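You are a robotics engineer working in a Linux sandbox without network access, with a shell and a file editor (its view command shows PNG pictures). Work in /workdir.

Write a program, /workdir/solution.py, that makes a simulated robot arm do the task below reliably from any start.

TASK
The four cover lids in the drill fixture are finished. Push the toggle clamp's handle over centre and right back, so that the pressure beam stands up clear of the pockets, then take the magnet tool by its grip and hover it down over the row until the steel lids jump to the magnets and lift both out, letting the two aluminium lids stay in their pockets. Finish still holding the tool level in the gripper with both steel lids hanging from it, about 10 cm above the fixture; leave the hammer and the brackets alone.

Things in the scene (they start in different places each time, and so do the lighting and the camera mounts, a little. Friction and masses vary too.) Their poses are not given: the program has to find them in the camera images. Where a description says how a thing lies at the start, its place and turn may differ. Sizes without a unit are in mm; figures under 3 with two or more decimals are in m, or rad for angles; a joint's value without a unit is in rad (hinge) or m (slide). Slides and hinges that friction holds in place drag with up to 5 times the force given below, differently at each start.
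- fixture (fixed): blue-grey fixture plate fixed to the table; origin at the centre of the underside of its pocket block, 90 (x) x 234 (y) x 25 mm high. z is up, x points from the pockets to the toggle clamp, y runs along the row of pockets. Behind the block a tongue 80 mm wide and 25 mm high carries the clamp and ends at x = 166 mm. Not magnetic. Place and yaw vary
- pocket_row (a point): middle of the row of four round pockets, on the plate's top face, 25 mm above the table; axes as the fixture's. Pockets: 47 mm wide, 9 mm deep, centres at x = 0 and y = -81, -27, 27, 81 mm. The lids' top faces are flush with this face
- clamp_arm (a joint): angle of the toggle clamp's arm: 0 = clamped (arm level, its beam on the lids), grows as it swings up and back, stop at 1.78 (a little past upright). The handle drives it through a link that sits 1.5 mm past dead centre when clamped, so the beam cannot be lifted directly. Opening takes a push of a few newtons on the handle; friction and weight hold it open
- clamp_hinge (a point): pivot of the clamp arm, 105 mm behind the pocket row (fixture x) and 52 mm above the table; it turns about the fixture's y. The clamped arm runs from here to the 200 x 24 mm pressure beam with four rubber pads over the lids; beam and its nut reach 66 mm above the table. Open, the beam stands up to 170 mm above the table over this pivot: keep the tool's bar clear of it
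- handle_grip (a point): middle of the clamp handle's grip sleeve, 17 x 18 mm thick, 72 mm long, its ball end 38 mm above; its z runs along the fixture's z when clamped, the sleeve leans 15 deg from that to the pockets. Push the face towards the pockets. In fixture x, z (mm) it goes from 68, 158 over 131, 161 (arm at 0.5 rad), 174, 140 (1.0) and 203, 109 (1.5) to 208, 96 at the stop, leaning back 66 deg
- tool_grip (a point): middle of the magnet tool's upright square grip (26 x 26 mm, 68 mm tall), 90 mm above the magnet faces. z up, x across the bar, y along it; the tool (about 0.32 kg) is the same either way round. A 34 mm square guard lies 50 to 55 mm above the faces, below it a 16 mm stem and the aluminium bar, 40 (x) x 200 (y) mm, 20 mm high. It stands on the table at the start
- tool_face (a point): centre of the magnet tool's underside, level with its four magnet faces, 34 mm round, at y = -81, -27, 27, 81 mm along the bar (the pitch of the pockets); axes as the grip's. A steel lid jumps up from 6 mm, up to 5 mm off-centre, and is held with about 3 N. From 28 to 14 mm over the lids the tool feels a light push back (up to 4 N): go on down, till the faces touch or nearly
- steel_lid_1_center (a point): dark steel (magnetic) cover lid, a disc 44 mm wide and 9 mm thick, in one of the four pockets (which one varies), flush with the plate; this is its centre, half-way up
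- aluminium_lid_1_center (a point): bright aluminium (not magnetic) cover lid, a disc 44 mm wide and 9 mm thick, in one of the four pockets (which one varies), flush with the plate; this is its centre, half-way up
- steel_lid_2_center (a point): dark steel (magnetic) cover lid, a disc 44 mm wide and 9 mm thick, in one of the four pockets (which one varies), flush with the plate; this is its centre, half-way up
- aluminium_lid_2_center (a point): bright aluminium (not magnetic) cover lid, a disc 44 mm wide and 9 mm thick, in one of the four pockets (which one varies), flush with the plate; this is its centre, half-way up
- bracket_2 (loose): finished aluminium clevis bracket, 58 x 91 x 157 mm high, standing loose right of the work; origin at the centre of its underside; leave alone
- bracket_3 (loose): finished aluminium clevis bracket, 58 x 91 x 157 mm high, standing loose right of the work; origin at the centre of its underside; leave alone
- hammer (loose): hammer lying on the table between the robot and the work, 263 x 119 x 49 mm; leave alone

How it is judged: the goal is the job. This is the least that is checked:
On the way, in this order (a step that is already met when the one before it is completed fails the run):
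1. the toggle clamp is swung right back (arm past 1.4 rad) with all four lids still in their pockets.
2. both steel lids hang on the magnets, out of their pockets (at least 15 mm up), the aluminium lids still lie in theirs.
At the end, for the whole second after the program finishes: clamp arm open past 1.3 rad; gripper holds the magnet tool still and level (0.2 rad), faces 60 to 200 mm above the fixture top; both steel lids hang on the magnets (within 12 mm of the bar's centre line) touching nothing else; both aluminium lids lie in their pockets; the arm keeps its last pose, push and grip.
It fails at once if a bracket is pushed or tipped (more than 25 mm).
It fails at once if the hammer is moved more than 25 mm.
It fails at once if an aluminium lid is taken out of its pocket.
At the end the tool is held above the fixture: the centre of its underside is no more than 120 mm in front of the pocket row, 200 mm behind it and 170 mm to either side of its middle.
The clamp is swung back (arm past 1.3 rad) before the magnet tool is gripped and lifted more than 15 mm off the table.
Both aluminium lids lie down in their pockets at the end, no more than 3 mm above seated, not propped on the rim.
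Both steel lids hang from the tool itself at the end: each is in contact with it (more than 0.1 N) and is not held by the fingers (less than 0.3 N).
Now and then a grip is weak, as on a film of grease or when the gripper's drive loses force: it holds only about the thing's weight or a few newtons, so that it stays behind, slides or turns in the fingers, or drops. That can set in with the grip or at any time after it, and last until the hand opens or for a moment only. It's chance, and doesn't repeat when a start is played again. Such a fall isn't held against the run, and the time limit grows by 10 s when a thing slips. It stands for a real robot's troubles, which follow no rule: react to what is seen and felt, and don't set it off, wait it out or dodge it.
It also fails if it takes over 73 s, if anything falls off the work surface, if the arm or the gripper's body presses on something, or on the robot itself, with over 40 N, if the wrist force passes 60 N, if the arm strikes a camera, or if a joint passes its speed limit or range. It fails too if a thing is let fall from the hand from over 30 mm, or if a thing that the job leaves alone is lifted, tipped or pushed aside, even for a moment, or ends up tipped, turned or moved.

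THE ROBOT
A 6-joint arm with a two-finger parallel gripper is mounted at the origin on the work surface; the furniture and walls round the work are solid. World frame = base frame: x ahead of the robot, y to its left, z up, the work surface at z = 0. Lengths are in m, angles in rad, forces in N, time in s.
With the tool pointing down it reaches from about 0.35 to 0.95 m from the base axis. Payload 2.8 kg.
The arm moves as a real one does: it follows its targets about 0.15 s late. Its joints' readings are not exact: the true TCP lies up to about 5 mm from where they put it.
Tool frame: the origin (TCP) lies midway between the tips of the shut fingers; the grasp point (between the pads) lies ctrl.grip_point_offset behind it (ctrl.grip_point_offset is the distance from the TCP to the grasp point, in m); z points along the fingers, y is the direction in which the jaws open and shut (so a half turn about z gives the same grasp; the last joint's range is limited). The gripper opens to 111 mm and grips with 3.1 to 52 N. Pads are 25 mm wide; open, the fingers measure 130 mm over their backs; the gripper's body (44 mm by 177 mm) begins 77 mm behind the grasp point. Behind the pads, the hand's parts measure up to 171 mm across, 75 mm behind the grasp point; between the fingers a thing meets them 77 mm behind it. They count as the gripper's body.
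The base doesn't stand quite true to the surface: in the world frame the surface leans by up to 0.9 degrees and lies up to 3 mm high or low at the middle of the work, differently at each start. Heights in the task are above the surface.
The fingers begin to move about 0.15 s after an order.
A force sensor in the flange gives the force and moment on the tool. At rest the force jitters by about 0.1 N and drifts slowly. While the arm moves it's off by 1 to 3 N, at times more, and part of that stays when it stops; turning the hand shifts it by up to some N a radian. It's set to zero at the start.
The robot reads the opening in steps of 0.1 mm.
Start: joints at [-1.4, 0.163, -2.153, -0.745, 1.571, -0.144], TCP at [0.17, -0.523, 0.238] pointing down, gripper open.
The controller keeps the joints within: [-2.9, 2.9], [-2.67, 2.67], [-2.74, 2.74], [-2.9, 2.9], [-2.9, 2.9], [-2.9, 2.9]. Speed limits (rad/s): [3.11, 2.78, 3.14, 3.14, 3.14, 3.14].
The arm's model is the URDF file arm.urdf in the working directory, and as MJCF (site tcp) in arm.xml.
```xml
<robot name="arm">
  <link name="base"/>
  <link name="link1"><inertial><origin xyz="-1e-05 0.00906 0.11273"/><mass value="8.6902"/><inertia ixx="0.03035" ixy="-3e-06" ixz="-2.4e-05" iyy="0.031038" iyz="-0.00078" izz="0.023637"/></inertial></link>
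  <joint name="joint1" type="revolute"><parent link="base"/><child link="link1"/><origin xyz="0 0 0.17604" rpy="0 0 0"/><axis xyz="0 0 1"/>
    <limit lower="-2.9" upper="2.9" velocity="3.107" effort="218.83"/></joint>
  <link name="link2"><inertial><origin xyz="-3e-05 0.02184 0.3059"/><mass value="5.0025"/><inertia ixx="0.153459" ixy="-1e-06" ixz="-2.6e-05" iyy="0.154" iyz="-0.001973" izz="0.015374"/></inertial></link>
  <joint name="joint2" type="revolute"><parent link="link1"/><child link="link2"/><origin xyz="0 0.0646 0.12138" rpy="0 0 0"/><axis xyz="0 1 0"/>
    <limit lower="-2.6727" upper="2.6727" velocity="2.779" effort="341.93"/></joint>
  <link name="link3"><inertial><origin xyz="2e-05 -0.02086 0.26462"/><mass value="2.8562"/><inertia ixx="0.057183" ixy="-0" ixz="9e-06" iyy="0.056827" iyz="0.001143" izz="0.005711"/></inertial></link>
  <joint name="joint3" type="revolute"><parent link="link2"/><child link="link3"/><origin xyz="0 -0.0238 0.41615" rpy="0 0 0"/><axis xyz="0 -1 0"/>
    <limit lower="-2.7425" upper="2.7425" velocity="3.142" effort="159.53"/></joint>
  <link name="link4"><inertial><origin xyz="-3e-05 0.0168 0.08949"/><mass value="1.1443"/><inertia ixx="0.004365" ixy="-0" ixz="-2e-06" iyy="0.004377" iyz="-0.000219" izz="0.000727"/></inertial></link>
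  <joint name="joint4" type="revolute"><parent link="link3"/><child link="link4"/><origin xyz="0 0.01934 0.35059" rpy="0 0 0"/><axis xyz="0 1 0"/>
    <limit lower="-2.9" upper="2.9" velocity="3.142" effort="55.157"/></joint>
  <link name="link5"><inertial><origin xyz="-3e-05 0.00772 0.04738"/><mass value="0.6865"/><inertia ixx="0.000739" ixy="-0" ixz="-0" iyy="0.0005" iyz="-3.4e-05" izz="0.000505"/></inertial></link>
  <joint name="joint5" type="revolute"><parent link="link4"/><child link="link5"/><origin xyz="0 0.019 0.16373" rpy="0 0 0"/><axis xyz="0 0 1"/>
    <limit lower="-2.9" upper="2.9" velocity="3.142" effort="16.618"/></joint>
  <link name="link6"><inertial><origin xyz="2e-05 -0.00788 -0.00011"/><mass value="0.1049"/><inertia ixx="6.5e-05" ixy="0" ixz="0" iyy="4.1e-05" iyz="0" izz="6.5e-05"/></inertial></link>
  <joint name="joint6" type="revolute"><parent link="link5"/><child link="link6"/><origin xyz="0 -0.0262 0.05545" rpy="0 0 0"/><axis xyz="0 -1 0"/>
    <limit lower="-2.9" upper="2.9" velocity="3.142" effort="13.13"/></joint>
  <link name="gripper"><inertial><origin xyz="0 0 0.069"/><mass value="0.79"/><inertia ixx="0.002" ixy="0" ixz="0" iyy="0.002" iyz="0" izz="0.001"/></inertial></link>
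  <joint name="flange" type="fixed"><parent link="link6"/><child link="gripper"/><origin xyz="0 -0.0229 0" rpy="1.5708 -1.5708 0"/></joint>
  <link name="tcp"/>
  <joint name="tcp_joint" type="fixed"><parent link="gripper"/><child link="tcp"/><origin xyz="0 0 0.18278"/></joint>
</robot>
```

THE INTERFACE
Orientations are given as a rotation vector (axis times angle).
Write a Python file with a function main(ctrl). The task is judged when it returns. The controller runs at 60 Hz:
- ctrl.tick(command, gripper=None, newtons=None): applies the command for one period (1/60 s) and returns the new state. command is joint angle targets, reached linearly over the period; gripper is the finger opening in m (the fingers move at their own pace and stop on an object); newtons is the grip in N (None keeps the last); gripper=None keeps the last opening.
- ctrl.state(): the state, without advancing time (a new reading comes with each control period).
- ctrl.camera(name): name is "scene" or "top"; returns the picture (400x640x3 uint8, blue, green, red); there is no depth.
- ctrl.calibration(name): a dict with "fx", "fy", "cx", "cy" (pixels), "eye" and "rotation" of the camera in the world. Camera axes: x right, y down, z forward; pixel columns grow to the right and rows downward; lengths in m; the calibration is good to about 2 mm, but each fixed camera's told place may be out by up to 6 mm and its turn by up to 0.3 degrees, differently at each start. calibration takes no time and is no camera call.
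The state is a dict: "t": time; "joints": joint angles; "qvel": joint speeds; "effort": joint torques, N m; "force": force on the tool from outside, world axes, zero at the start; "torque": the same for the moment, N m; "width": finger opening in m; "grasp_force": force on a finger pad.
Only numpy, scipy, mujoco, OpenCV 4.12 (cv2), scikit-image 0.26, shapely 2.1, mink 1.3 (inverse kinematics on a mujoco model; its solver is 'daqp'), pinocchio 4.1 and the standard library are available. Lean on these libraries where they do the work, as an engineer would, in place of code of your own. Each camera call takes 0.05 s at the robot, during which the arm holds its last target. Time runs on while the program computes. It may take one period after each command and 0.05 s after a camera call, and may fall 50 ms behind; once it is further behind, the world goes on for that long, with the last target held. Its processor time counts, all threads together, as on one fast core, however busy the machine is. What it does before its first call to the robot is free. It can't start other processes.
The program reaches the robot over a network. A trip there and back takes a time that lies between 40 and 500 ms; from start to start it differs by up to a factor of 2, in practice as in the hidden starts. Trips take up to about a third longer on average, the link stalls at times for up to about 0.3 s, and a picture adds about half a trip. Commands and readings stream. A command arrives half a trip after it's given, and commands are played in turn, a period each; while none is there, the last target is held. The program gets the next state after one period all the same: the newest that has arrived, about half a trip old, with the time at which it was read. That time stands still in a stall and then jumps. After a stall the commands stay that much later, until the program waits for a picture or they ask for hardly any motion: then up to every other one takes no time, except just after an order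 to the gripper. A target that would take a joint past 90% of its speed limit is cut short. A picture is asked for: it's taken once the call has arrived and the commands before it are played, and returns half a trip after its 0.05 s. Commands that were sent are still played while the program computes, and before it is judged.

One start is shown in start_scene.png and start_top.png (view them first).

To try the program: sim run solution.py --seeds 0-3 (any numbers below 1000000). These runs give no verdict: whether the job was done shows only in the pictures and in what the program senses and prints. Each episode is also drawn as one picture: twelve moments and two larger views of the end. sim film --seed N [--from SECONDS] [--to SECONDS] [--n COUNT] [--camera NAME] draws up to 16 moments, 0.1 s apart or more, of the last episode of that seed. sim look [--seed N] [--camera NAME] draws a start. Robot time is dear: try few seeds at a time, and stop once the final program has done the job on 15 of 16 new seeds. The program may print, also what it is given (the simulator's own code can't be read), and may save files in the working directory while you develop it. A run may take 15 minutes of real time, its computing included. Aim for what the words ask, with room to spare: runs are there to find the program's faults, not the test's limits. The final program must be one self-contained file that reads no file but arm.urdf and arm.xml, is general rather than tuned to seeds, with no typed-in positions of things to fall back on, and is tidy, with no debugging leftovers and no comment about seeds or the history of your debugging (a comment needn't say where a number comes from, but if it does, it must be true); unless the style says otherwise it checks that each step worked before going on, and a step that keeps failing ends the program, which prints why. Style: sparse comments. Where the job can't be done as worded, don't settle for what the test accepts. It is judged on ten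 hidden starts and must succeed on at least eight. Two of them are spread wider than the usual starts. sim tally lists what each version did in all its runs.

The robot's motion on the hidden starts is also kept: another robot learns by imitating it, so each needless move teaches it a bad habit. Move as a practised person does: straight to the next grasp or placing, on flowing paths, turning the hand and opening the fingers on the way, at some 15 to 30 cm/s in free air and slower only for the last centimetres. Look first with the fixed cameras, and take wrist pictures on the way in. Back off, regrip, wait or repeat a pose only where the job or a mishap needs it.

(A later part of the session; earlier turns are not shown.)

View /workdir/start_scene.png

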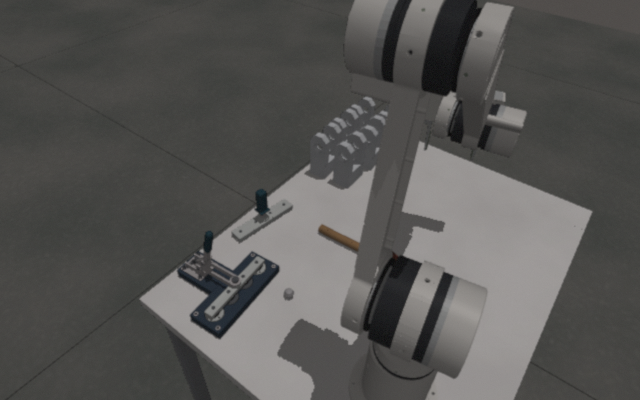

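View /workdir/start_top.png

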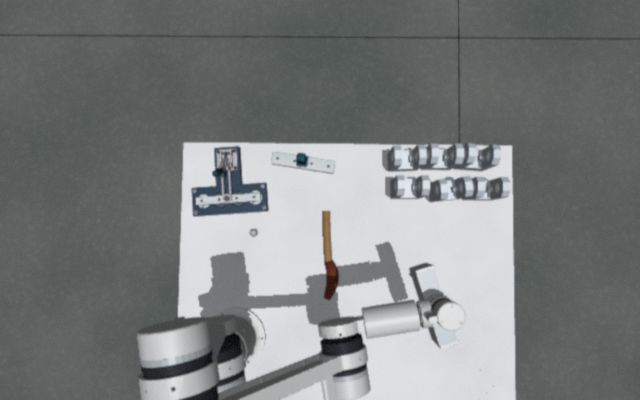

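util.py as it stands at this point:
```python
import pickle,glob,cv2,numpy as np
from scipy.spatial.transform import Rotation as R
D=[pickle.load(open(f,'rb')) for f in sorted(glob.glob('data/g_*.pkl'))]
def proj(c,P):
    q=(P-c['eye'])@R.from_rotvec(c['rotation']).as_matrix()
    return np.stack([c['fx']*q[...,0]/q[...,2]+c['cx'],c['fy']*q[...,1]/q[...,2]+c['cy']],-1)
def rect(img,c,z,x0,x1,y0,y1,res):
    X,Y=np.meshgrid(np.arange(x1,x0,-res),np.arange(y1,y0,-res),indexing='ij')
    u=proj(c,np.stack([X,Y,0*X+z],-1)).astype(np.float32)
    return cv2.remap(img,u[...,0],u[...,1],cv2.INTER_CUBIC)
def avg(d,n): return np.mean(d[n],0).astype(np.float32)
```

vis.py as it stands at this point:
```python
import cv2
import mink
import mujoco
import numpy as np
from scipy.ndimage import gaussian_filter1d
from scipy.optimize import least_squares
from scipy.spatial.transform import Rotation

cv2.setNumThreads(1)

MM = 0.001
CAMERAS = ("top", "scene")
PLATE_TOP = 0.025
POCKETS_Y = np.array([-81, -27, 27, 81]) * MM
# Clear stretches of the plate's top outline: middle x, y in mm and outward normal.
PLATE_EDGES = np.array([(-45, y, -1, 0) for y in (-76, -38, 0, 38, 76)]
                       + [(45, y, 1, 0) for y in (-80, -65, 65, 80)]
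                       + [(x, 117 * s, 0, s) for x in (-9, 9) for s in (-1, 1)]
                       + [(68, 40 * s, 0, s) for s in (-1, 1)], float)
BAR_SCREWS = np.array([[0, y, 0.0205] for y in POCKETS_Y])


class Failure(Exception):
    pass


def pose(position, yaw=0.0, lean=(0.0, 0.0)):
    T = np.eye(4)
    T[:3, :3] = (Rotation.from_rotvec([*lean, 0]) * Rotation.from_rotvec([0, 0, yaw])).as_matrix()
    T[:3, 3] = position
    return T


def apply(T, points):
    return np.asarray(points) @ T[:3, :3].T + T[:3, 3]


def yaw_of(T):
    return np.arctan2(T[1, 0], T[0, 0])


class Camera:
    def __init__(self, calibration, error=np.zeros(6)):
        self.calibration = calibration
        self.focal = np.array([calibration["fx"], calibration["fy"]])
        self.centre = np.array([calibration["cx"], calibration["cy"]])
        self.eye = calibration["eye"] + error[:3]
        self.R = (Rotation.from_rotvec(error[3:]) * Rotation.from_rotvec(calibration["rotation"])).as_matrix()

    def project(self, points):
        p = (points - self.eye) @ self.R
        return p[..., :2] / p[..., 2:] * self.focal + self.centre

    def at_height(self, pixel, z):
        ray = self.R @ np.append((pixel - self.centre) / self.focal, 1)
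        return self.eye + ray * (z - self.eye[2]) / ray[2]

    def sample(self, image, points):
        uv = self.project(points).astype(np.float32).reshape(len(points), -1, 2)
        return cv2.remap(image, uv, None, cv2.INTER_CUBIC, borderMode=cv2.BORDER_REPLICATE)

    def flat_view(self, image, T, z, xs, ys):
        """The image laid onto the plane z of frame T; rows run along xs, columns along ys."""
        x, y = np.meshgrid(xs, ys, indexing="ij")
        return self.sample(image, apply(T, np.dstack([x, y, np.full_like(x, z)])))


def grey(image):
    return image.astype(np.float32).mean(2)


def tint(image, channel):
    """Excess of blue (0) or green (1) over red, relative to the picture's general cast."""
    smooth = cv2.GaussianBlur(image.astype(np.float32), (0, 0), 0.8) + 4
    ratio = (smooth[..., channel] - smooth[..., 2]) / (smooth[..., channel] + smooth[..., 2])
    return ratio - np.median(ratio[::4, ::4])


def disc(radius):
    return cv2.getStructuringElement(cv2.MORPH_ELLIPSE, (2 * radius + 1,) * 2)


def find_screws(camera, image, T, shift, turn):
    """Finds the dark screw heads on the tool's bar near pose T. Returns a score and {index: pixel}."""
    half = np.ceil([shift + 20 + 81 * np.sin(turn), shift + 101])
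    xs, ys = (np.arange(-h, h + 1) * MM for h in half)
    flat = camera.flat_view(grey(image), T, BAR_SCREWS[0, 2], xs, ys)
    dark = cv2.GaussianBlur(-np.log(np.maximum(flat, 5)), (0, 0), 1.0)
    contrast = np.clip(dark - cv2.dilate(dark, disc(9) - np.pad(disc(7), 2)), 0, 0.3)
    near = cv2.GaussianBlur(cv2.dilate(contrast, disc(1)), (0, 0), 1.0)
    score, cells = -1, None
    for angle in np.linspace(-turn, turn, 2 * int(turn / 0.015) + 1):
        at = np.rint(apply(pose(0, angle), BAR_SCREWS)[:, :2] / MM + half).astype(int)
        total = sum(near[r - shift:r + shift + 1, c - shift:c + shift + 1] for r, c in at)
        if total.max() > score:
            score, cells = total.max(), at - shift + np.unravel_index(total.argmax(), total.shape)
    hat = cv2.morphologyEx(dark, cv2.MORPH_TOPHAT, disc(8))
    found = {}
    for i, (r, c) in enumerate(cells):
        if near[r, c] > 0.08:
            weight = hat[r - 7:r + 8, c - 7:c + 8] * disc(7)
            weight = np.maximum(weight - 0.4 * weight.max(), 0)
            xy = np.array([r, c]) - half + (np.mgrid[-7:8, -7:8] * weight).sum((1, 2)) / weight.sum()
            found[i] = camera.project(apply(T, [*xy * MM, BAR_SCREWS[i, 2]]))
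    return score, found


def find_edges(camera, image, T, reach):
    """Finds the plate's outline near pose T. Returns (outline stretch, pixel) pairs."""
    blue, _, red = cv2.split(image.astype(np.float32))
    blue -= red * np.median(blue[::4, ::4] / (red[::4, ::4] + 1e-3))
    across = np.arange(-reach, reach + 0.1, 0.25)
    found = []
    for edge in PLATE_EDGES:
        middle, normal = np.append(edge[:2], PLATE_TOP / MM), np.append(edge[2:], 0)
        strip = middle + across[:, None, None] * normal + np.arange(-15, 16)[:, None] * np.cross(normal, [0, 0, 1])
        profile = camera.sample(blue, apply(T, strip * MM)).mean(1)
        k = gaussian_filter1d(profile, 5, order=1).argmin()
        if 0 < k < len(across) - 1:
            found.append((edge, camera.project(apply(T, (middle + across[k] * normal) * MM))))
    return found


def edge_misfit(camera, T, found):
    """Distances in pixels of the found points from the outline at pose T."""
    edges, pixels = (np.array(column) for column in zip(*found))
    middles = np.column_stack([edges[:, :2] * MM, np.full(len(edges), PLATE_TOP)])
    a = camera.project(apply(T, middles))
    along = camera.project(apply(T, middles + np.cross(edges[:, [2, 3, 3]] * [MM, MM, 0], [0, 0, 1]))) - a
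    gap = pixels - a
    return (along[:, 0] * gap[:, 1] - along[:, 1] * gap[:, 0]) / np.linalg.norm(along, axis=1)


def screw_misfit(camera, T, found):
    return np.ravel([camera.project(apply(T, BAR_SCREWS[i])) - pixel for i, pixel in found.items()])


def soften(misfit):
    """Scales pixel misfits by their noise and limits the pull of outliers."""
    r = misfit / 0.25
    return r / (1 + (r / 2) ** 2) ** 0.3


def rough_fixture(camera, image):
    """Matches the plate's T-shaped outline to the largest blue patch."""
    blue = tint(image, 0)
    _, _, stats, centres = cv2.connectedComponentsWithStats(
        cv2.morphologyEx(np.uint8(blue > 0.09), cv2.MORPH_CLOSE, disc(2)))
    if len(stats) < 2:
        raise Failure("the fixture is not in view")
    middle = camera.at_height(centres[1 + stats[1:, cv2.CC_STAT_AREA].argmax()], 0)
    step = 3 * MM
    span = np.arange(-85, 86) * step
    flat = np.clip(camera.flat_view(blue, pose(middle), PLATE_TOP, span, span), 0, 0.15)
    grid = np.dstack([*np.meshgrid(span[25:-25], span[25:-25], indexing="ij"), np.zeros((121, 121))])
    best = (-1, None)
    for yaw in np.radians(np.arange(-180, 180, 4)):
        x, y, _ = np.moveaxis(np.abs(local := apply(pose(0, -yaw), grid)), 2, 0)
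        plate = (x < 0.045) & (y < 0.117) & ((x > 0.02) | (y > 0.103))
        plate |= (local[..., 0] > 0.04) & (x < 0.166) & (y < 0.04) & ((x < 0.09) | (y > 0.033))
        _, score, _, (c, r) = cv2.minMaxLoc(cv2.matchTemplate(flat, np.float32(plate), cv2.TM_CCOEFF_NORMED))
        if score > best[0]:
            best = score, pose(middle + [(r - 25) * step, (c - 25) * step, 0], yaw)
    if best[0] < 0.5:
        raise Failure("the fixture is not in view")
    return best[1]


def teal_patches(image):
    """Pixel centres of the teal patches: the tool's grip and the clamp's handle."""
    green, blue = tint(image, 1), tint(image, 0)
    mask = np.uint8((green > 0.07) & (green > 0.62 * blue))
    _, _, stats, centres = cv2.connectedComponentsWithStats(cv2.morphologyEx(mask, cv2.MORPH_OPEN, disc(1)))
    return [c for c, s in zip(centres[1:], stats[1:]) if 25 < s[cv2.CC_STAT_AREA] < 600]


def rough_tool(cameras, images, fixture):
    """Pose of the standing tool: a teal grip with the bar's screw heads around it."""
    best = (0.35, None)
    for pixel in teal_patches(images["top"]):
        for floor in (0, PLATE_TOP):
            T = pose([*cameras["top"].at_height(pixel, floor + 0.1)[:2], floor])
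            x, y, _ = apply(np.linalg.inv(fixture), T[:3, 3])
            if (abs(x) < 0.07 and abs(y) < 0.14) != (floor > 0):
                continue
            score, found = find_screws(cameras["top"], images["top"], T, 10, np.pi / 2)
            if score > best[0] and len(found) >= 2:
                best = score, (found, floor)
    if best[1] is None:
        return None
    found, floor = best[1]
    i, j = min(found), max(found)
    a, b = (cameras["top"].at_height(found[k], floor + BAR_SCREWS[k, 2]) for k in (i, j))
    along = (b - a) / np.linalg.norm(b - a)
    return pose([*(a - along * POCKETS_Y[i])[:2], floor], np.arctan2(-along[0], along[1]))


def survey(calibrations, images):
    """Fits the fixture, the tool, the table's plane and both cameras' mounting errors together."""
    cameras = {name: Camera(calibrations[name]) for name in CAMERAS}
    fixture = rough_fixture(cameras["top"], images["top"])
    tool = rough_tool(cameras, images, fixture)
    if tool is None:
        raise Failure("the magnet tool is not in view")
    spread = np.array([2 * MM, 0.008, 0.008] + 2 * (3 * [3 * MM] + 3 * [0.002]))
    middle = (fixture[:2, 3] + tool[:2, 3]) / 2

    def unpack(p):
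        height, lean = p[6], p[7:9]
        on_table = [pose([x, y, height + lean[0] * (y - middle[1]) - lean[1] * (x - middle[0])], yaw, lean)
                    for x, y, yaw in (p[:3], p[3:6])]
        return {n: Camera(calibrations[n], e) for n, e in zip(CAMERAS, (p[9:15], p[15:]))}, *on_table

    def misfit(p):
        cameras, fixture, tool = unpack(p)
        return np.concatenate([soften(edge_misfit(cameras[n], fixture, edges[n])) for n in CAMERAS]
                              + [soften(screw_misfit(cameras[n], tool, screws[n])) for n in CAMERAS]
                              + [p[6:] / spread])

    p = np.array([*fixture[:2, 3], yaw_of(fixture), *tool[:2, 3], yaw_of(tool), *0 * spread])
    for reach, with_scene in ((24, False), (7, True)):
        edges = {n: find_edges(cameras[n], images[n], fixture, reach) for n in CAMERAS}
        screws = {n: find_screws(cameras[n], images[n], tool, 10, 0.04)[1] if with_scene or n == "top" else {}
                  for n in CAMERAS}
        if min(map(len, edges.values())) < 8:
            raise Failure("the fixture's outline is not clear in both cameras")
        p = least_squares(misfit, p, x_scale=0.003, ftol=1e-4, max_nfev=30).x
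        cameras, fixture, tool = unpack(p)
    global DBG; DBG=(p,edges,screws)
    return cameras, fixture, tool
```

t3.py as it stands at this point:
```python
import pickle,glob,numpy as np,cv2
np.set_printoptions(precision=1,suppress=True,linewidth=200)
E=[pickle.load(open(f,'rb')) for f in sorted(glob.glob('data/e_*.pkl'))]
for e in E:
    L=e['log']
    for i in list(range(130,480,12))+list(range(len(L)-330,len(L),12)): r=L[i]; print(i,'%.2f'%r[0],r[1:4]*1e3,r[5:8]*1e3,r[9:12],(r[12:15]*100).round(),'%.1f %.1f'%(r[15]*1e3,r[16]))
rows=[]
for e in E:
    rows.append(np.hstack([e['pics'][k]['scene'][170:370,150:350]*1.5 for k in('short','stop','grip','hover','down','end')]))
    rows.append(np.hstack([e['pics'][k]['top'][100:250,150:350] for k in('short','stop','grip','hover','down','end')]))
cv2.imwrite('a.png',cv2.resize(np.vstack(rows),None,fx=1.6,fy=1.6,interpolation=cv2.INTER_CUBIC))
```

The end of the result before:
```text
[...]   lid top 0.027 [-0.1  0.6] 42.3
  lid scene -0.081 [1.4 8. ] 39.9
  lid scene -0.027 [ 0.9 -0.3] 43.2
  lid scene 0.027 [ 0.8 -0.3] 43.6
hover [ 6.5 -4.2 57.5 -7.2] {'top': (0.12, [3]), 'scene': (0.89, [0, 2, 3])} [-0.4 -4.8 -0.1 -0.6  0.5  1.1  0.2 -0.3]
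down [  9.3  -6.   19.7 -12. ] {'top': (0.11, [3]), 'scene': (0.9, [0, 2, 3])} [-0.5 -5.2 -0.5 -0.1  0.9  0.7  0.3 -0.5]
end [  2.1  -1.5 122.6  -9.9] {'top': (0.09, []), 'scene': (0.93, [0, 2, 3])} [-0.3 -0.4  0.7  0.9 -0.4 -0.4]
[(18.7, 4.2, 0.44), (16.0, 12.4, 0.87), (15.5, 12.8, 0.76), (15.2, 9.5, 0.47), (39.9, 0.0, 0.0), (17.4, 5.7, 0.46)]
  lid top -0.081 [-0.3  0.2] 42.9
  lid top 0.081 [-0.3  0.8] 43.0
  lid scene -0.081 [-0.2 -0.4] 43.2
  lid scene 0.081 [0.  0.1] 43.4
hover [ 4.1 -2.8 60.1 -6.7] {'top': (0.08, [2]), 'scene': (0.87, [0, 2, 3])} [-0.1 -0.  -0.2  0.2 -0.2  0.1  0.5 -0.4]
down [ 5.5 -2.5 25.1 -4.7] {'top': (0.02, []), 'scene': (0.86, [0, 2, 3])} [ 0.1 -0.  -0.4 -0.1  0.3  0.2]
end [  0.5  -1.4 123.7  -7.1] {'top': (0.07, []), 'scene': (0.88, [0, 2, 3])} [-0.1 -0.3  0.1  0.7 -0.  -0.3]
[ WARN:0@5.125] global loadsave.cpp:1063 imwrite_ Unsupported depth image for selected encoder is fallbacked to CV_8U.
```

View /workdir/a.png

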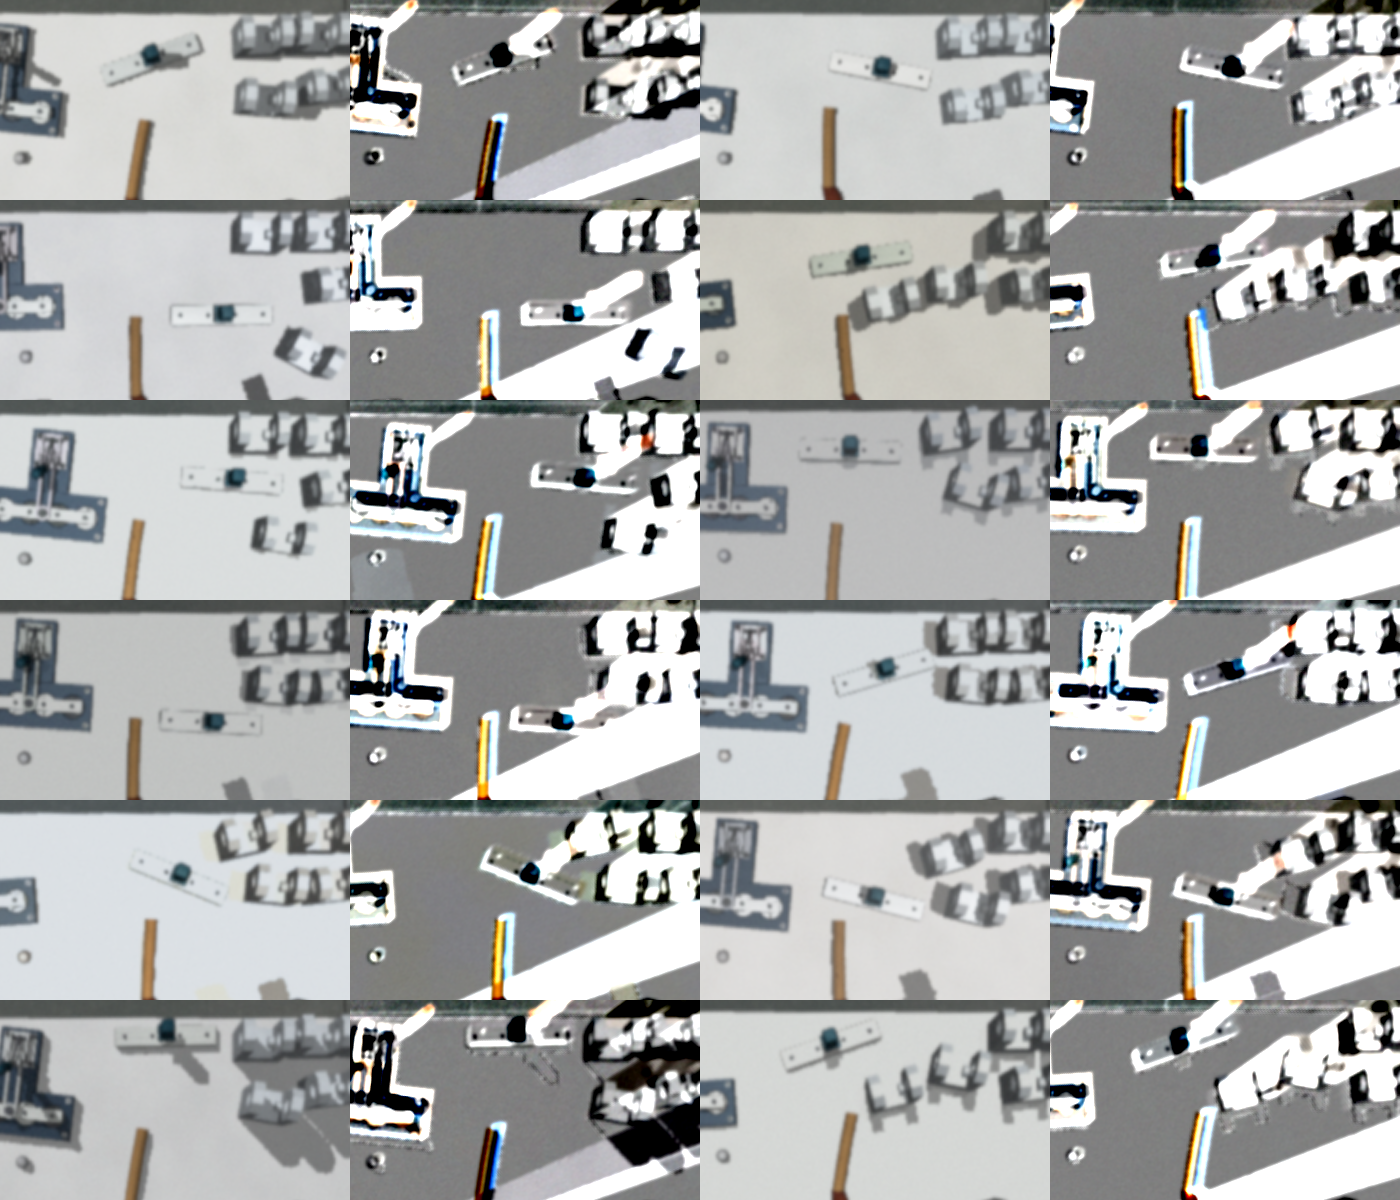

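```bash
cd /workdir; python - <<'E'
s=open('vis.py').read()
s=s.replace("    global DBG; DBG=(p,edges,screws)\n","")
s=s.replace("[0, y, 0.0205]","[0, y, 0.0215]")
s=s.replace('''                       + [(68, 40 * s, 0, s) for s in (-1, 1)], float)
''','''                       + [(68, 40 * s, 0, s) for s in (-1, 1)], float)
PLATE_EDGES[:, :2] -= 0.8 * PLATE_EDGES[:, 2:]  # the dark plate looks a little small in the pictures
# Middle of the clamp handle's sleeve in fixture x, z (mm), from clamped to the stop, and its lean.
HANDLE_PATH = np.array([(68, 158), (131, 161), (174, 140), (203, 109), (208, 96)], float)
HINGE = np.array([105.0, 52.0])
LEAN_SHUT, LEAN_STOP, LEAN_OPEN = np.radians([-15, 66, 58])

GRIP_HEIGHT = 0.080  # fingertips above the magnet faces
GRIP_OPENING = 0.056
GRIP_NEWTONS = 16  # ample for the load, yet the tool slides before a knock overloads the wrist
HOVER_GAP = 0.055  # more than the tool can slide in the fingers without dropping
FINAL_GAP = 0.100
OVER_ALL = 0.190  # clears the brackets and the open beam
''')
open('solution.py','w').write('"""Opens the toggle clamp, then lifts the two steel lids out of the fixture with the magnet tool."""\n'+s+'''

def fit_tool(cameras, guess, screws, spread):
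    """Tool pose from its screw heads, given the spread of x, y, z and three turns about a guess."""
    def moved(p):
        return guess @ pose(p[:3], p[5], p[3:5])

    def misfit(p):
        return np.concatenate([soften(screw_misfit(cameras[n], moved(p), screws[n])) for n in screws] + [p / spread])

    fit = least_squares(misfit, np.zeros(6), x_scale=0.003, ftol=1e-4, max_nfev=30)
    return fit.cost, moved(fit.x)


def held_tool(cameras, images, expected):
    """Pose of the tool in the hand, which may have slid down; None if it is not seen."""
    searches = [find_screws(cameras["scene"], images["scene"], expected @ pose([0, 0, -slide]), 13, 0.03)
                for slide in (0, 0.02, 0.04)]
    screws = {"scene": max(searches, key=lambda s: s[0])[1]}
    if len(screws["scene"]) < 2:
        return None

    def fit():
        firm, slid = (fit_tool(cameras, expected, screws, np.array([3 * MM, 3 * MM, z, 0.005, 0.005, 0.015]))
                      for z in (2 * MM, 25 * MM))
        return slid if slid[0] + 3 < firm[0] else firm

    cost, T = fit()
    # From above, the hand hides all but the screw nearest the camera, and sometimes that one too.
    end = 0 if apply(np.linalg.inv(T), cameras["top"].eye)[1] < 0 else 3
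    found = find_screws(cameras["top"], images["top"], T, 8, 0, [end])[1]
    if found:
        screws["top"] = found
        cost_both, both = fit()
        if cost_both < cost + 6:
            return both
    return T


def handle_point(lean, along=0.0, behind=0.0):
    """Fixture x, z in mm of a point set off from the middle of the handle's sleeve."""
    arm = HANDLE_PATH - HINGE
    angles = np.arctan2(*arm.T)
    angle = np.interp(lean, [LEAN_SHUT, LEAN_STOP], angles[[0, -1]])
    middle = HINGE + np.interp(angle, angles, np.hypot(*arm.T)) * np.array([np.sin(angle), np.cos(angle)])
    return middle + along * np.array([np.sin(lean), np.cos(lean)]) + behind * np.array([np.cos(lean), -np.sin(lean)])


def handle_lean(camera, image, fixture):
    leans = np.linspace(LEAN_SHUT, LEAN_STOP, 28)
    xz = np.array([[handle_point(lean, s, b) for s in range(-15, 40, 6) for b in (-6, 0, 6)] for lean in leans])
    teal = camera.sample(tint(image, 1), apply(fixture, np.insert(xz, 1, 0, axis=2) * MM)).mean(1)
    if teal.max() < 0.02:
        raise Failure("the clamp's handle is not in view")
    return leans[teal.argmax()]


def empty_pockets(camera, image, fixture):
    """For each pocket, whether its blue floor shows."""
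    blue = tint(image, 0)
    span = np.arange(-10, 11, 2) * MM
    plate = np.median(camera.flat_view(blue, fixture, PLATE_TOP, span / 2 - 0.034, span * 9))
    return [np.median(camera.flat_view(blue, fixture, PLATE_TOP, span, span + y)) > 0.55 * plate for y in POCKETS_Y]


class Clearance:
    """Distance to the tall things round the fixture, as a map in the fixture's frame."""
    STEP = 2 * MM
    XS, YS = np.arange(-0.2, 0.3, STEP), np.arange(-0.75, 0.35, STEP)

    def __init__(self, cameras, images, fixture, tool):
        self.from_world = np.linalg.inv(fixture)
        x, y = np.meshgrid(self.XS, self.YS, indexing="ij")
        top, scene = (np.log(np.maximum(cameras[n].flat_view(
            cv2.GaussianBlur(images[n].astype(np.float32), (0, 0), 0.7), fixture, 0, self.XS, self.YS), 5))
            for n in CAMERAS)
        on_tool = np.abs(apply(np.linalg.inv(tool) @ fixture, np.dstack([x, y, 0 * x])))
        known = ((on_tool[..., 0] < 0.028) & (on_tool[..., 1] < 0.108)) | ((abs(y) < 0.135) & (x > -0.065))
        between = (abs(x) < 0.1) & (abs(y + 0.25) < 0.12)
        colour = top - np.median(top[between], axis=0)
        known |= cv2.dilate(np.uint8(colour[..., 2] - colour[..., 0] > 0.3), disc(5)) > 0  # the low hammer
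        marked = np.uint8((np.abs(colour).max(2) > 0.08) & ~known)
        # Laid onto the table, shadows agree in the two views while standing things do not.
        differ = np.abs(top - scene - np.median((top - scene)[between], axis=0)).max(2) > 0.06
        tall = np.uint8(differ & ~known) & cv2.dilate(cv2.morphologyEx(marked, cv2.MORPH_OPEN, disc(2)), disc(10))
        tall = cv2.morphologyEx(cv2.morphologyEx(tall, cv2.MORPH_CLOSE, disc(2)), cv2.MORPH_OPEN, disc(8))
        tall[(abs(x - 0.12) < 0.035) & (abs(y) < 0.105) | (x > 0.075) & (abs(y) < 0.04)] = 1  # the open clamp
        self.distance = self.STEP * (cv2.distanceTransform(1 - tall, cv2.DIST_L2, 5)
                                     - cv2.distanceTransform(tall, cv2.DIST_L2, 5))

    def of_bar(self, poses):
        """Least distance from the bar's outline, for an array of (x, y, z, yaw)."""
        outline = np.array([complex(x, y) for x in (-20, 20) for y in range(-100, 101, 20)]) * MM
        p = (poses[..., 0] + 1j * poses[..., 1])[..., None] + np.exp(1j * poses[..., 3:]) * outline
        p = p * np.exp(1j * yaw_of(self.from_world)) + complex(*self.from_world[:2, 3])
        r, c = (np.clip(np.rint((v - axis[0]) / self.STEP).astype(int), 0, len(axis) - 1)
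                for v, axis in ((p.real, self.XS), (p.imag, self.YS)))
        return self.distance[r, c].min(-1)

    def curve(self, start, goal):
        """The least bent level curve that takes the bar clear of everything, or None."""
        bends = np.array([(x, y, 0, turn) for x in np.linspace(-0.16, 0.16, 11)
                          for y in np.linspace(-0.12, 0.12, 7) for turn in np.linspace(-0.6, 0.6, 5)])
        s = np.linspace(0, 1, 25)[:, None]
        curves = start + s * (goal - start) + 2 * s * (1 - s) * bends[:, None]
        travel = np.linalg.norm(np.diff(curves[..., :2], axis=1, prepend=curves[:, :1, :2]), axis=2).cumsum(1)
        wanted = np.minimum(self.of_bar(start) - 3 * MM + 0.12 * travel, 0.025)
        clear = (self.of_bar(curves) >= wanted).all(1)
        cost = np.linalg.norm(bends * [1, 1, 0, 0.15], axis=1)
        return curves[clear][cost[clear].argmin()] if clear.any() else None


class Arm:
    """Moves the downward-pointing hand. A hand pose is (x, y, z, yaw); the jaws open along its y."""

    def __init__(self, ctrl, model):
        self.ctrl = ctrl
        self.kinematics = mink.Configuration(model)
        self.task = mink.FrameTask("tcp", "site", position_cost=1.0, orientation_cost=0.3)
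        self.state = ctrl.state()
        self.forces = deque([self.state["force"]], maxlen=12)
        self.joints = np.array(self.state["joints"])
        self.target = self.hand(self.joints)

    def hand(self, joints):
        self.kinematics.update(joints)
        T = self.kinematics.get_transform_frame_to_world("tcp", "site").as_matrix()
        return np.append(T[:3, 3], yaw_of(T))

    def force(self, readings=3):
        return np.mean(list(self.forces)[-readings:], axis=0)

    def step(self, target, gripper=None, newtons=None):
        self.task.set_target(mink.SE3.from_matrix(pose(target[:3], target[3]) @ np.diag([1.0, -1, -1, 1])))
        self.kinematics.update(self.joints)
        for _ in range(2):
            self.kinematics.integrate_inplace(mink.solve_ik(self.kinematics, [self.task], 1, "daqp", damping=1e-6), 1)
        if np.linalg.norm(self.task.compute_error(self.kinematics)[:3]) > 2 * MM:
            raise Failure("the pose is out of the arm's reach")
        self.joints, self.target = self.kinematics.q, np.array(target)
        self.state = self.ctrl.tick(self.joints, gripper, newtons)
        self.forces.append(self.state["force"])

    def move(self, legs, blend=0.5, until=None, opening=None):
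        """Follows (pose, speed) legs with rounded corners. Returns whether until() stopped it."""
        knots, times = [self.target], [0.0]
        for goal, speed in legs:
            gap = goal - knots[-1]
            knots.append(goal)
            times.append(times[-1] + max(np.linalg.norm(gap[:3]) / speed, abs(gap[3]) / 1.0, 1e-3))
        window = np.hanning(int(blend * RATE) + 2)[1:-1]
        clock = np.arange(-blend, times[-1] + blend + 1 / RATE, 1 / RATE)
        path = np.column_stack([np.convolve(np.interp(clock, times, c), window / window.sum(), "valid")
                                for c in np.transpose(knots)])
        for i, target in enumerate(path):
            self.step(target, opening if i == RATE // 2 else None)
            if until and until():
                return True
        return False

    def hold(self, done, seconds):
        for _ in range(int(seconds * RATE)):
            if done():
                return True
            self.step(self.target)
        return False

    def settle(self, within=1.5 * MM):
        self.hold(lambda: np.linalg.norm((self.hand(self.state["joints"]) - self.target)[:3]) < within, 0.8)


def hand_at(T, x=0.0, y=0.0, z=0.0):
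    """Hand pose at a point of frame T, jaws along its y, the way round that the wrist reaches."""
    return np.append(apply(T, [x, y, z]), (yaw_of(T) + 2.2) % np.pi - 2.2)


def raised(hand, dz):
    return hand + [0, 0, dz, 0]


class Job:
    def __init__(self, ctrl):
        model = mujoco.MjModel.from_xml_path("arm.xml")
        self.ctrl, self.arm = ctrl, Arm(ctrl, model)
        images = self.look()
        self.cameras, self.fixture, self.tool = survey({n: ctrl.calibration(n) for n in CAMERAS}, images)
        self.clearance = Clearance(self.cameras, images, self.fixture, self.tool)
        self.in_hand = None  # the tool's pose in the hand's frame

    def look(self, names=CAMERAS):
        return {name: self.ctrl.camera(name) for name in names}

    def lost(self):
        return self.arm.state["width"] < 0.021

    def push_handle(self, lean, lead_in):
        """Pushes the handle round its arc with the nearly shut fingers until the stop is felt."""
        arm = self.arm

        def tip(lean, extra=0.0):
            x, z = (handle_point(lean, along=10, behind=extra - 9) - [12.5, 0]) * MM
            return hand_at(self.fixture, x, 0, z)

        if lean < 0.1:
            # While the handle leans forward the fingers' side meets its ball end.
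            legs = [(hand_at(self.fixture, -0.025, -0.01, 0.180), 0.3),
                    (hand_at(self.fixture, 0.02, 0, 0.173), 0.2), (hand_at(self.fixture, 0.05, 0, 0.173), 0.07)]
        else:
            legs = [(raised(tip(lean, -15), 0.08), 0.25), (tip(lean, -15), 0.1)]
        last = LEAN_STOP - 0.05
        legs += [(tip(a), 0.12) for a in np.linspace(np.clip(lean, 0, last), last, 12)]
        legs += [(tip(LEAN_STOP, 7), 0.01)]
        near_stop = tip(last)[2] + 2 * MM
        free = arm.force()

        def stopped():
            nonlocal free
            if apply(np.linalg.inv(self.fixture), arm.target[:3])[0] < 0.04:
                free = arm.force(12)
            return np.linalg.norm(arm.force() - free) > (8 if arm.target[2] < near_stop else 30)

        arm.move(lead_in + legs, 0.4, stopped, opening=0.006)

    def grip_tool(self, lead_in):
        """Comes down over the standing tool's grip and orders the fingers shut."""
        arm, grasp = self.arm, hand_at(self.tool, z=GRIP_HEIGHT)
        free = arm.force()

        def bumped():
            nonlocal free
            if arm.target[2] > grasp[2] + 0.06 or np.linalg.norm((arm.target - grasp)[:2]) > 0.02:
                free = arm.force(12)
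            return (arm.force() - free)[2] > 12

        legs = [(raised(grasp, 0.095), 0.28), (raised(grasp, 0.05), 0.18), (grasp, 0.1)]
        if arm.move(lead_in + legs, 0.45, bumped, GRIP_OPENING):
            return False
        arm.step(arm.target, 0.0, GRIP_NEWTONS)
        return True

    def gripped(self):
        """Waits for the fingers to close, and checks that they have the grip between them."""
        arm = self.arm
        arm.hold(lambda: self.lost() or arm.state["grasp_force"] > 0.8 * GRIP_NEWTONS, 1.2)
        self.in_hand = pose([0, 0, -GRIP_HEIGHT])
        return 0.023 < arm.state["width"] < 0.030

    def open_clamp_and_grip(self):
        lean, lead_in = LEAN_SHUT, []
        for _ in range(3):
            self.push_handle(lean, lead_in)
            x = apply(np.linalg.inv(self.fixture), self.arm.target[:3])[0]
            ordered = self.grip_tool([(hand_at(self.fixture, x, -0.02, OVER_ALL + 0.005), 0.22)])
            lean = handle_lean(self.cameras["scene"], self.look(["scene"])["scene"], self.fixture)
            if lean > LEAN_OPEN:
                return ordered and self.gripped()
            print(f"the handle leans only {np.degrees(lean):.0f} deg; pushing again")
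            self.let_go()
            lead_in = [(raised(self.arm.target, 0.15), 0.2)]
        raise Failure("the clamp does not stay open")

    def let_go(self):
        self.arm.step(self.arm.target, GRIP_OPENING)
        self.arm.hold(lambda: self.arm.state["width"] > 0.04, 1.0)

    def over_row(self, gap):
        """Hand pose that puts the magnet faces this far above the lids."""
        row = hand_at(self.fixture, z=PLATE_TOP + gap)
        return hand_at(pose(row[:3], row[3]) @ np.linalg.inv(self.in_hand))

    def carry(self):
        """Carries the tool to hover over the row, low if there is room, else over the top."""
        start, goal = self.arm.target, self.over_row(HOVER_GAP)
        lifted = np.array([*start[:2], max(goal[2] - 0.01, start[2] + 0.03), start[3]])
        curve = self.clearance.curve(lifted, goal)
        if curve is None:
            high = GRIP_HEIGHT + OVER_ALL
            curve = [np.array([*p[:2], high, p[3]]) for p in (start, goal)] + [goal]
        legs = [(raised(start, 0.01), 0.08)] + [(p, 0.22) for p in curve]
        return not self.arm.move(legs, 0.5, self.lost)

    def measure(self):
        """Looks at the held tool and updates where it sits in the hand. Returns the pictures."""
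        self.arm.settle()
        images = self.look()
        self.arm.step(self.arm.target)
        if self.lost():
            return None
        hand = self.arm.hand(self.arm.state["joints"])
        hand = pose(hand[:3], hand[3])
        seen = held_tool(self.cameras, images, hand @ self.in_hand)
        if seen is None:
            return None if self.lost() else images
        self.in_hand = np.linalg.inv(hand) @ pose(seen[:3, 3], yaw_of(seen))
        return images

    def slid(self):
        return -self.in_hand[2, 3] - GRIP_HEIGHT > 0.010 or abs(self.in_hand[0, 3]) > 0.012

    def lower(self, gap):
        """Lowers the magnets onto the lids, through their light push back."""
        arm = self.arm
        free = arm.force(12)
        legs = [(self.over_row(0.03), 0.08), (self.over_row(max(gap, 0) + 0.006), 0.04), (self.over_row(gap), 0.012)]
        touched = arm.move(legs, 0.3, lambda: self.lost() or (arm.force() - free)[2] > 9)
        self.tool = pose(arm.target[:3], arm.target[3]) @ self.in_hand
        return touched

    def regrip_on_row(self):
        """Takes a fresh hold of the tool where it stands on the lids."""
        self.let_go()
        self.arm.move([(hand_at(self.tool, z=GRIP_HEIGHT), 0.08)], 0.3)
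        self.arm.step(self.arm.target, 0.0, GRIP_NEWTONS)
        return self.gripped()

    def fetch_lids(self):
        """From the hover, picks up the lids and lifts them. Returns False if the tool is lost."""
        arm = self.arm
        if not self.measure():
            return False
        for attempt in range(4):
            regrip = self.slid()
            self.lower(-0.004 if attempt or regrip else 0.0015)
            if self.lost() or regrip and not self.regrip_on_row():
                return False
            legs = [(raised(arm.target, 0.012), 0.04), (raised(arm.target, FINAL_GAP), 0.15)]
            images = None if arm.move(legs, 0.4, self.lost) else self.measure()
            if not images:
                return False
            empty = empty_pockets(self.cameras["scene"], images["scene"], self.fixture)
            if sum(empty) == 2 and not self.slid():
                return True
            print("the tool has slid in the fingers" if self.slid() else f"{sum(empty)} lids came out, not 2")
        raise Failure("the steel lids do not come out with the tool")

    def recover(self):
        """Finds the tool after it was lost, and grips it again."""
        raise Failure("lost")

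    def run(self):
        held = self.open_clamp_and_grip()
        for _ in range(4):
            if held and self.carry() and self.fetch_lids():
                return
            print("the tool is not in the hand; fetching it again")
            held = self.recover()
        raise Failure("the tool keeps slipping from the hand")


def main(ctrl):
    try:
        Job(ctrl).run()
        print("done: the tool is held over the fixture and both steel lids are out")
    except Failure as failure:
        print("stopped:", failure)
''')
s=open('solution.py').read()
s=s.replace('"""\nimport cv2','"""\nfrom collections import deque\n\nimport cv2').replace("MM = 0.001\n","MM = 0.001\nRATE = 60\n")
s=s.replace("def find_screws(camera, image, T, shift, turn):","def find_screws(camera, image, T, shift, turn, which=(0, 1, 2, 3)):")
s=s.replace("apply(pose(0, angle), BAR_SCREWS)[:, :2]","apply(pose(0, angle), BAR_SCREWS)[list(which), :2]").replace("for i, (r, c) in enumerate(cells):","for i, (r, c) in zip(which, cells):")
open('solution.py','w').write(s)
E
cat > t5.py <<'E'
from util import *
from solution import *
import time
np.set_printoptions(precision=1,suppress=True,linewidth=200)
rows=[];Z=[]
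for d in D:
    im={n:d[n][0] for n in CAMERAS}
    c,F,T=survey({n:d[n+'_cal'] for n in CAMERAS},im)
    Z.append([F[2,3],T[2,3],F[2,0],F[2,1]])
    t=time.process_time();C=Clearance(c,im,F,T);t1=time.process_time()
    cu=C.curve(hand_at(T),hand_at(F));print(t1-t,time.process_time()-t1,C.of_bar(hand_at(T)),cu is not None and C.of_bar(cu)*1e3,np.degrees(handle_lean(c['scene'],im['scene'],F)))
    v=c['top'].flat_view(im['top'],F,0,C.XS,C.YS).copy(); v[C.distance<0,2]=255; v[C.distance<0,0]//=2
    if cu is not None:
        for p in cu[::3]:
            q=apply(np.linalg.inv(F)@pose(p[:3],p[3]),np.array([[20,100,0],[20,-100,0],[-20,-100,0],[-20,100,0]])*MM)
            cv2.polylines(v,[np.int32(np.c_[(q[:,1]-C.YS[0])/C.STEP,(q[:,0]-C.XS[0])/C.STEP])],True,(0,160,0))
    rows.append(v[::-1,::-1])
print(np.mean(Z,0)*1e3,np.std(Z,0)*1e3)
cv2.imwrite('a.png',np.vstack([np.hstack(rows[i:i+3]) for i in range(0,12,3)]))
E=[pickle.load(open(f,'rb')) for f in sorted(glob.glob('data/e_*.pkl'))]
rows=[]
for e in E:
    c,F,T=survey(e['cal'],e['pics']['start'])
    print([np.degrees(handle_lean(c['scene'],e['pics'][k]['scene'],F)) for k in ('short','grip')],[empty_pockets(c['scene'],e['pics'][k]['scene'],F) for k in('grip','end')])
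    for k,h in(('hover',.065),('down',.025),('end',.125)):
        print(k,(np.linalg.inv(F)@held_tool(c,e['pics'][k],F@pose([0,0,h])))[:3,3]*1e3)
    rows.append(np.hstack([c[n].flat_view(e['pics']['hover'][n],F,.086,np.arange(-60,60,.4)*MM,np.arange(-140,140,.4)*MM) for n in CAMERAS]))
cv2.imwrite('b.png',np.vstack(rows))
E
python t5.py
```

View /workdir/a.png

View /workdir/b.png

```text
0.063406764 0.007262633000000074 0.0167876 [16.8 28.4 38.4 47.9 45.2 36.4 28.8 24.4 26.4 26.4 28.  27.6 30.  30.8 34.  36.  37.2 38.  41.2 42.  44.  46.8 50.  52.  56. ] -14.999999999999998
0.04931279899999996 0.004462782000000054 0.030756596 [ 30.8  46.4  60.4  72.7  88.4 101.2  94.   76.8  62.4  47.5  36.8  32.   36.   38.   40.   39.6  42.   44.   44.   46.4  47.2  50.   52.   54.   38. ] -14.999999999999998
0.04524342800000003 0.0048477319999999935 0.0103938 [ 10.4  24.   39.5  53.9  70.3  85.5 102.3 111.1 113.6 102.4  89.9  83.5  78.   76.   73.9  67.9  64.4  62.   62.   60.   60.   58.   58.   56.   56. ] -14.999999999999998
0.04503930799999978 0.004703162000000205 0.008 [ 8.  10.  10.8 14.4 24.  27.2 33.2 36.  40.  49.2 52.8 51.5 50.4 51.2 50.  50.  48.8 49.6 48.  48.  48.4 49.2 52.  52.  36. ] -14.999999999999998
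0.0489494399999999 0.005195472000000034 0.012393801 [12.4 15.2 18.  21.6 28.  35.2 45.9 53.9 42.8 37.6 38.8 40.  42.8 44.  44.8 46.8 47.5 48.8 47.6 50.  50.  50.8 52.  54.  56. ] -14.999999999999998
0.04703126699999993 0.004702662000000135 0.0347876 [34.8 34.  34.  32.  28.  26.4 29.6 34.8 41.6 48.4 56.  60.7 64.  66.8 69.5 69.2 70.  69.5 68.8 67.6 66.  62.  60.  58.  56. ] -14.999999999999998
0.04802571899999997 0.005181762000000312 0.008 [ 8.  10.  12.  14.  17.6 28.  39.6 52.3 64.3 78.3 88.4 88.  85.5 82.3 77.6 76.  74.  72.  70.  68.  66.  64.  62.  60.  56. ] -14.999999999999998
0.04805484899999968 0.004709912000000038 0.0083938 [ 8.4 11.2 17.6 26.8 29.2 28.4 28.4 28.  27.6 28.  27.2 30.  28.8 30.8 31.6 33.6 35.2 36.  38.  40.  42.4 46.  48.4 52.  56. ] -14.999999999999998
0.044103846999999696 0.0048470410000005515 0.0099938 [10.  26.  39.5 45.9 52.3 57.9 68.8 78.8 79.9 62.3 47.6 35.6 30.8 34.  36.  33.6 32.  36.  38.  42.  44.  48.  51.6 54.  36. ] -14.999999999999998
0.0437155270000007 0.004211611999999754 0.032756597 [32.8 35.2 38.  40.  41.6 34.  30.  30.  32.  34.  36.  30.8 30.4 32.  34.  36.  38.  42.  44.  46.  48.  50.  52.  54.  56. ] -14.999999999999998
0.04967330799999914 0.005107882000000785 0.008 [ 8.  19.6 28.8 37.2 45.6 48.  40.  33.2 30.  30.8 38.8 42.4 43.9 47.6 48.8 49.5 49.5 50.  50.8 51.9 52.7 54.4 54.  54.  56. ] -14.999999999999998
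0.04803000899999965 0.004658712000000342 0.0087876 [ 8.8 12.  21.2 32.4 44.8 43.5 35.2 30.8 32.  33.6 34.8 36.4 38.8 38.  39.6 42.  42.4 44.  46.  46.8 50.  50.  52.  51.2 39.2] -14.999999999999998
[ 0.6  0.1 -3.1  0.3] [1.7 1.3 3.5 6. ]
[np.float64(66.0), np.float64(66.0)] [[np.False_, np.False_, np.False_, np.False_], [np.False_, np.True_, np.True_, np.False_]]
hover [ 0.4 -1.  63.9]
down [ 1.8 -0.9 26.2]
end [ -2.8  -0.1 124.2]
[np.float64(66.0), np.float64(66.0)] [[np.False_, np.False_, np.False_, np.False_], [np.True_, np.False_, np.False_, np.True_]]
hover [ 1.9  0.7 64.6]
down [ 4.8 -1.6 26.1]
end [  0.7   1.1 124.3]
[np.float64(66.0), np.float64(66.0)] [[np.False_, np.False_, np.False_, np.False_], [np.False_, np.True_, np.True_, np.False_]]
hover [ 1.   0.5 64.7]
down [ 4.4 -1.4 26.1]
end [ -0.1   0.4 124.4]
```

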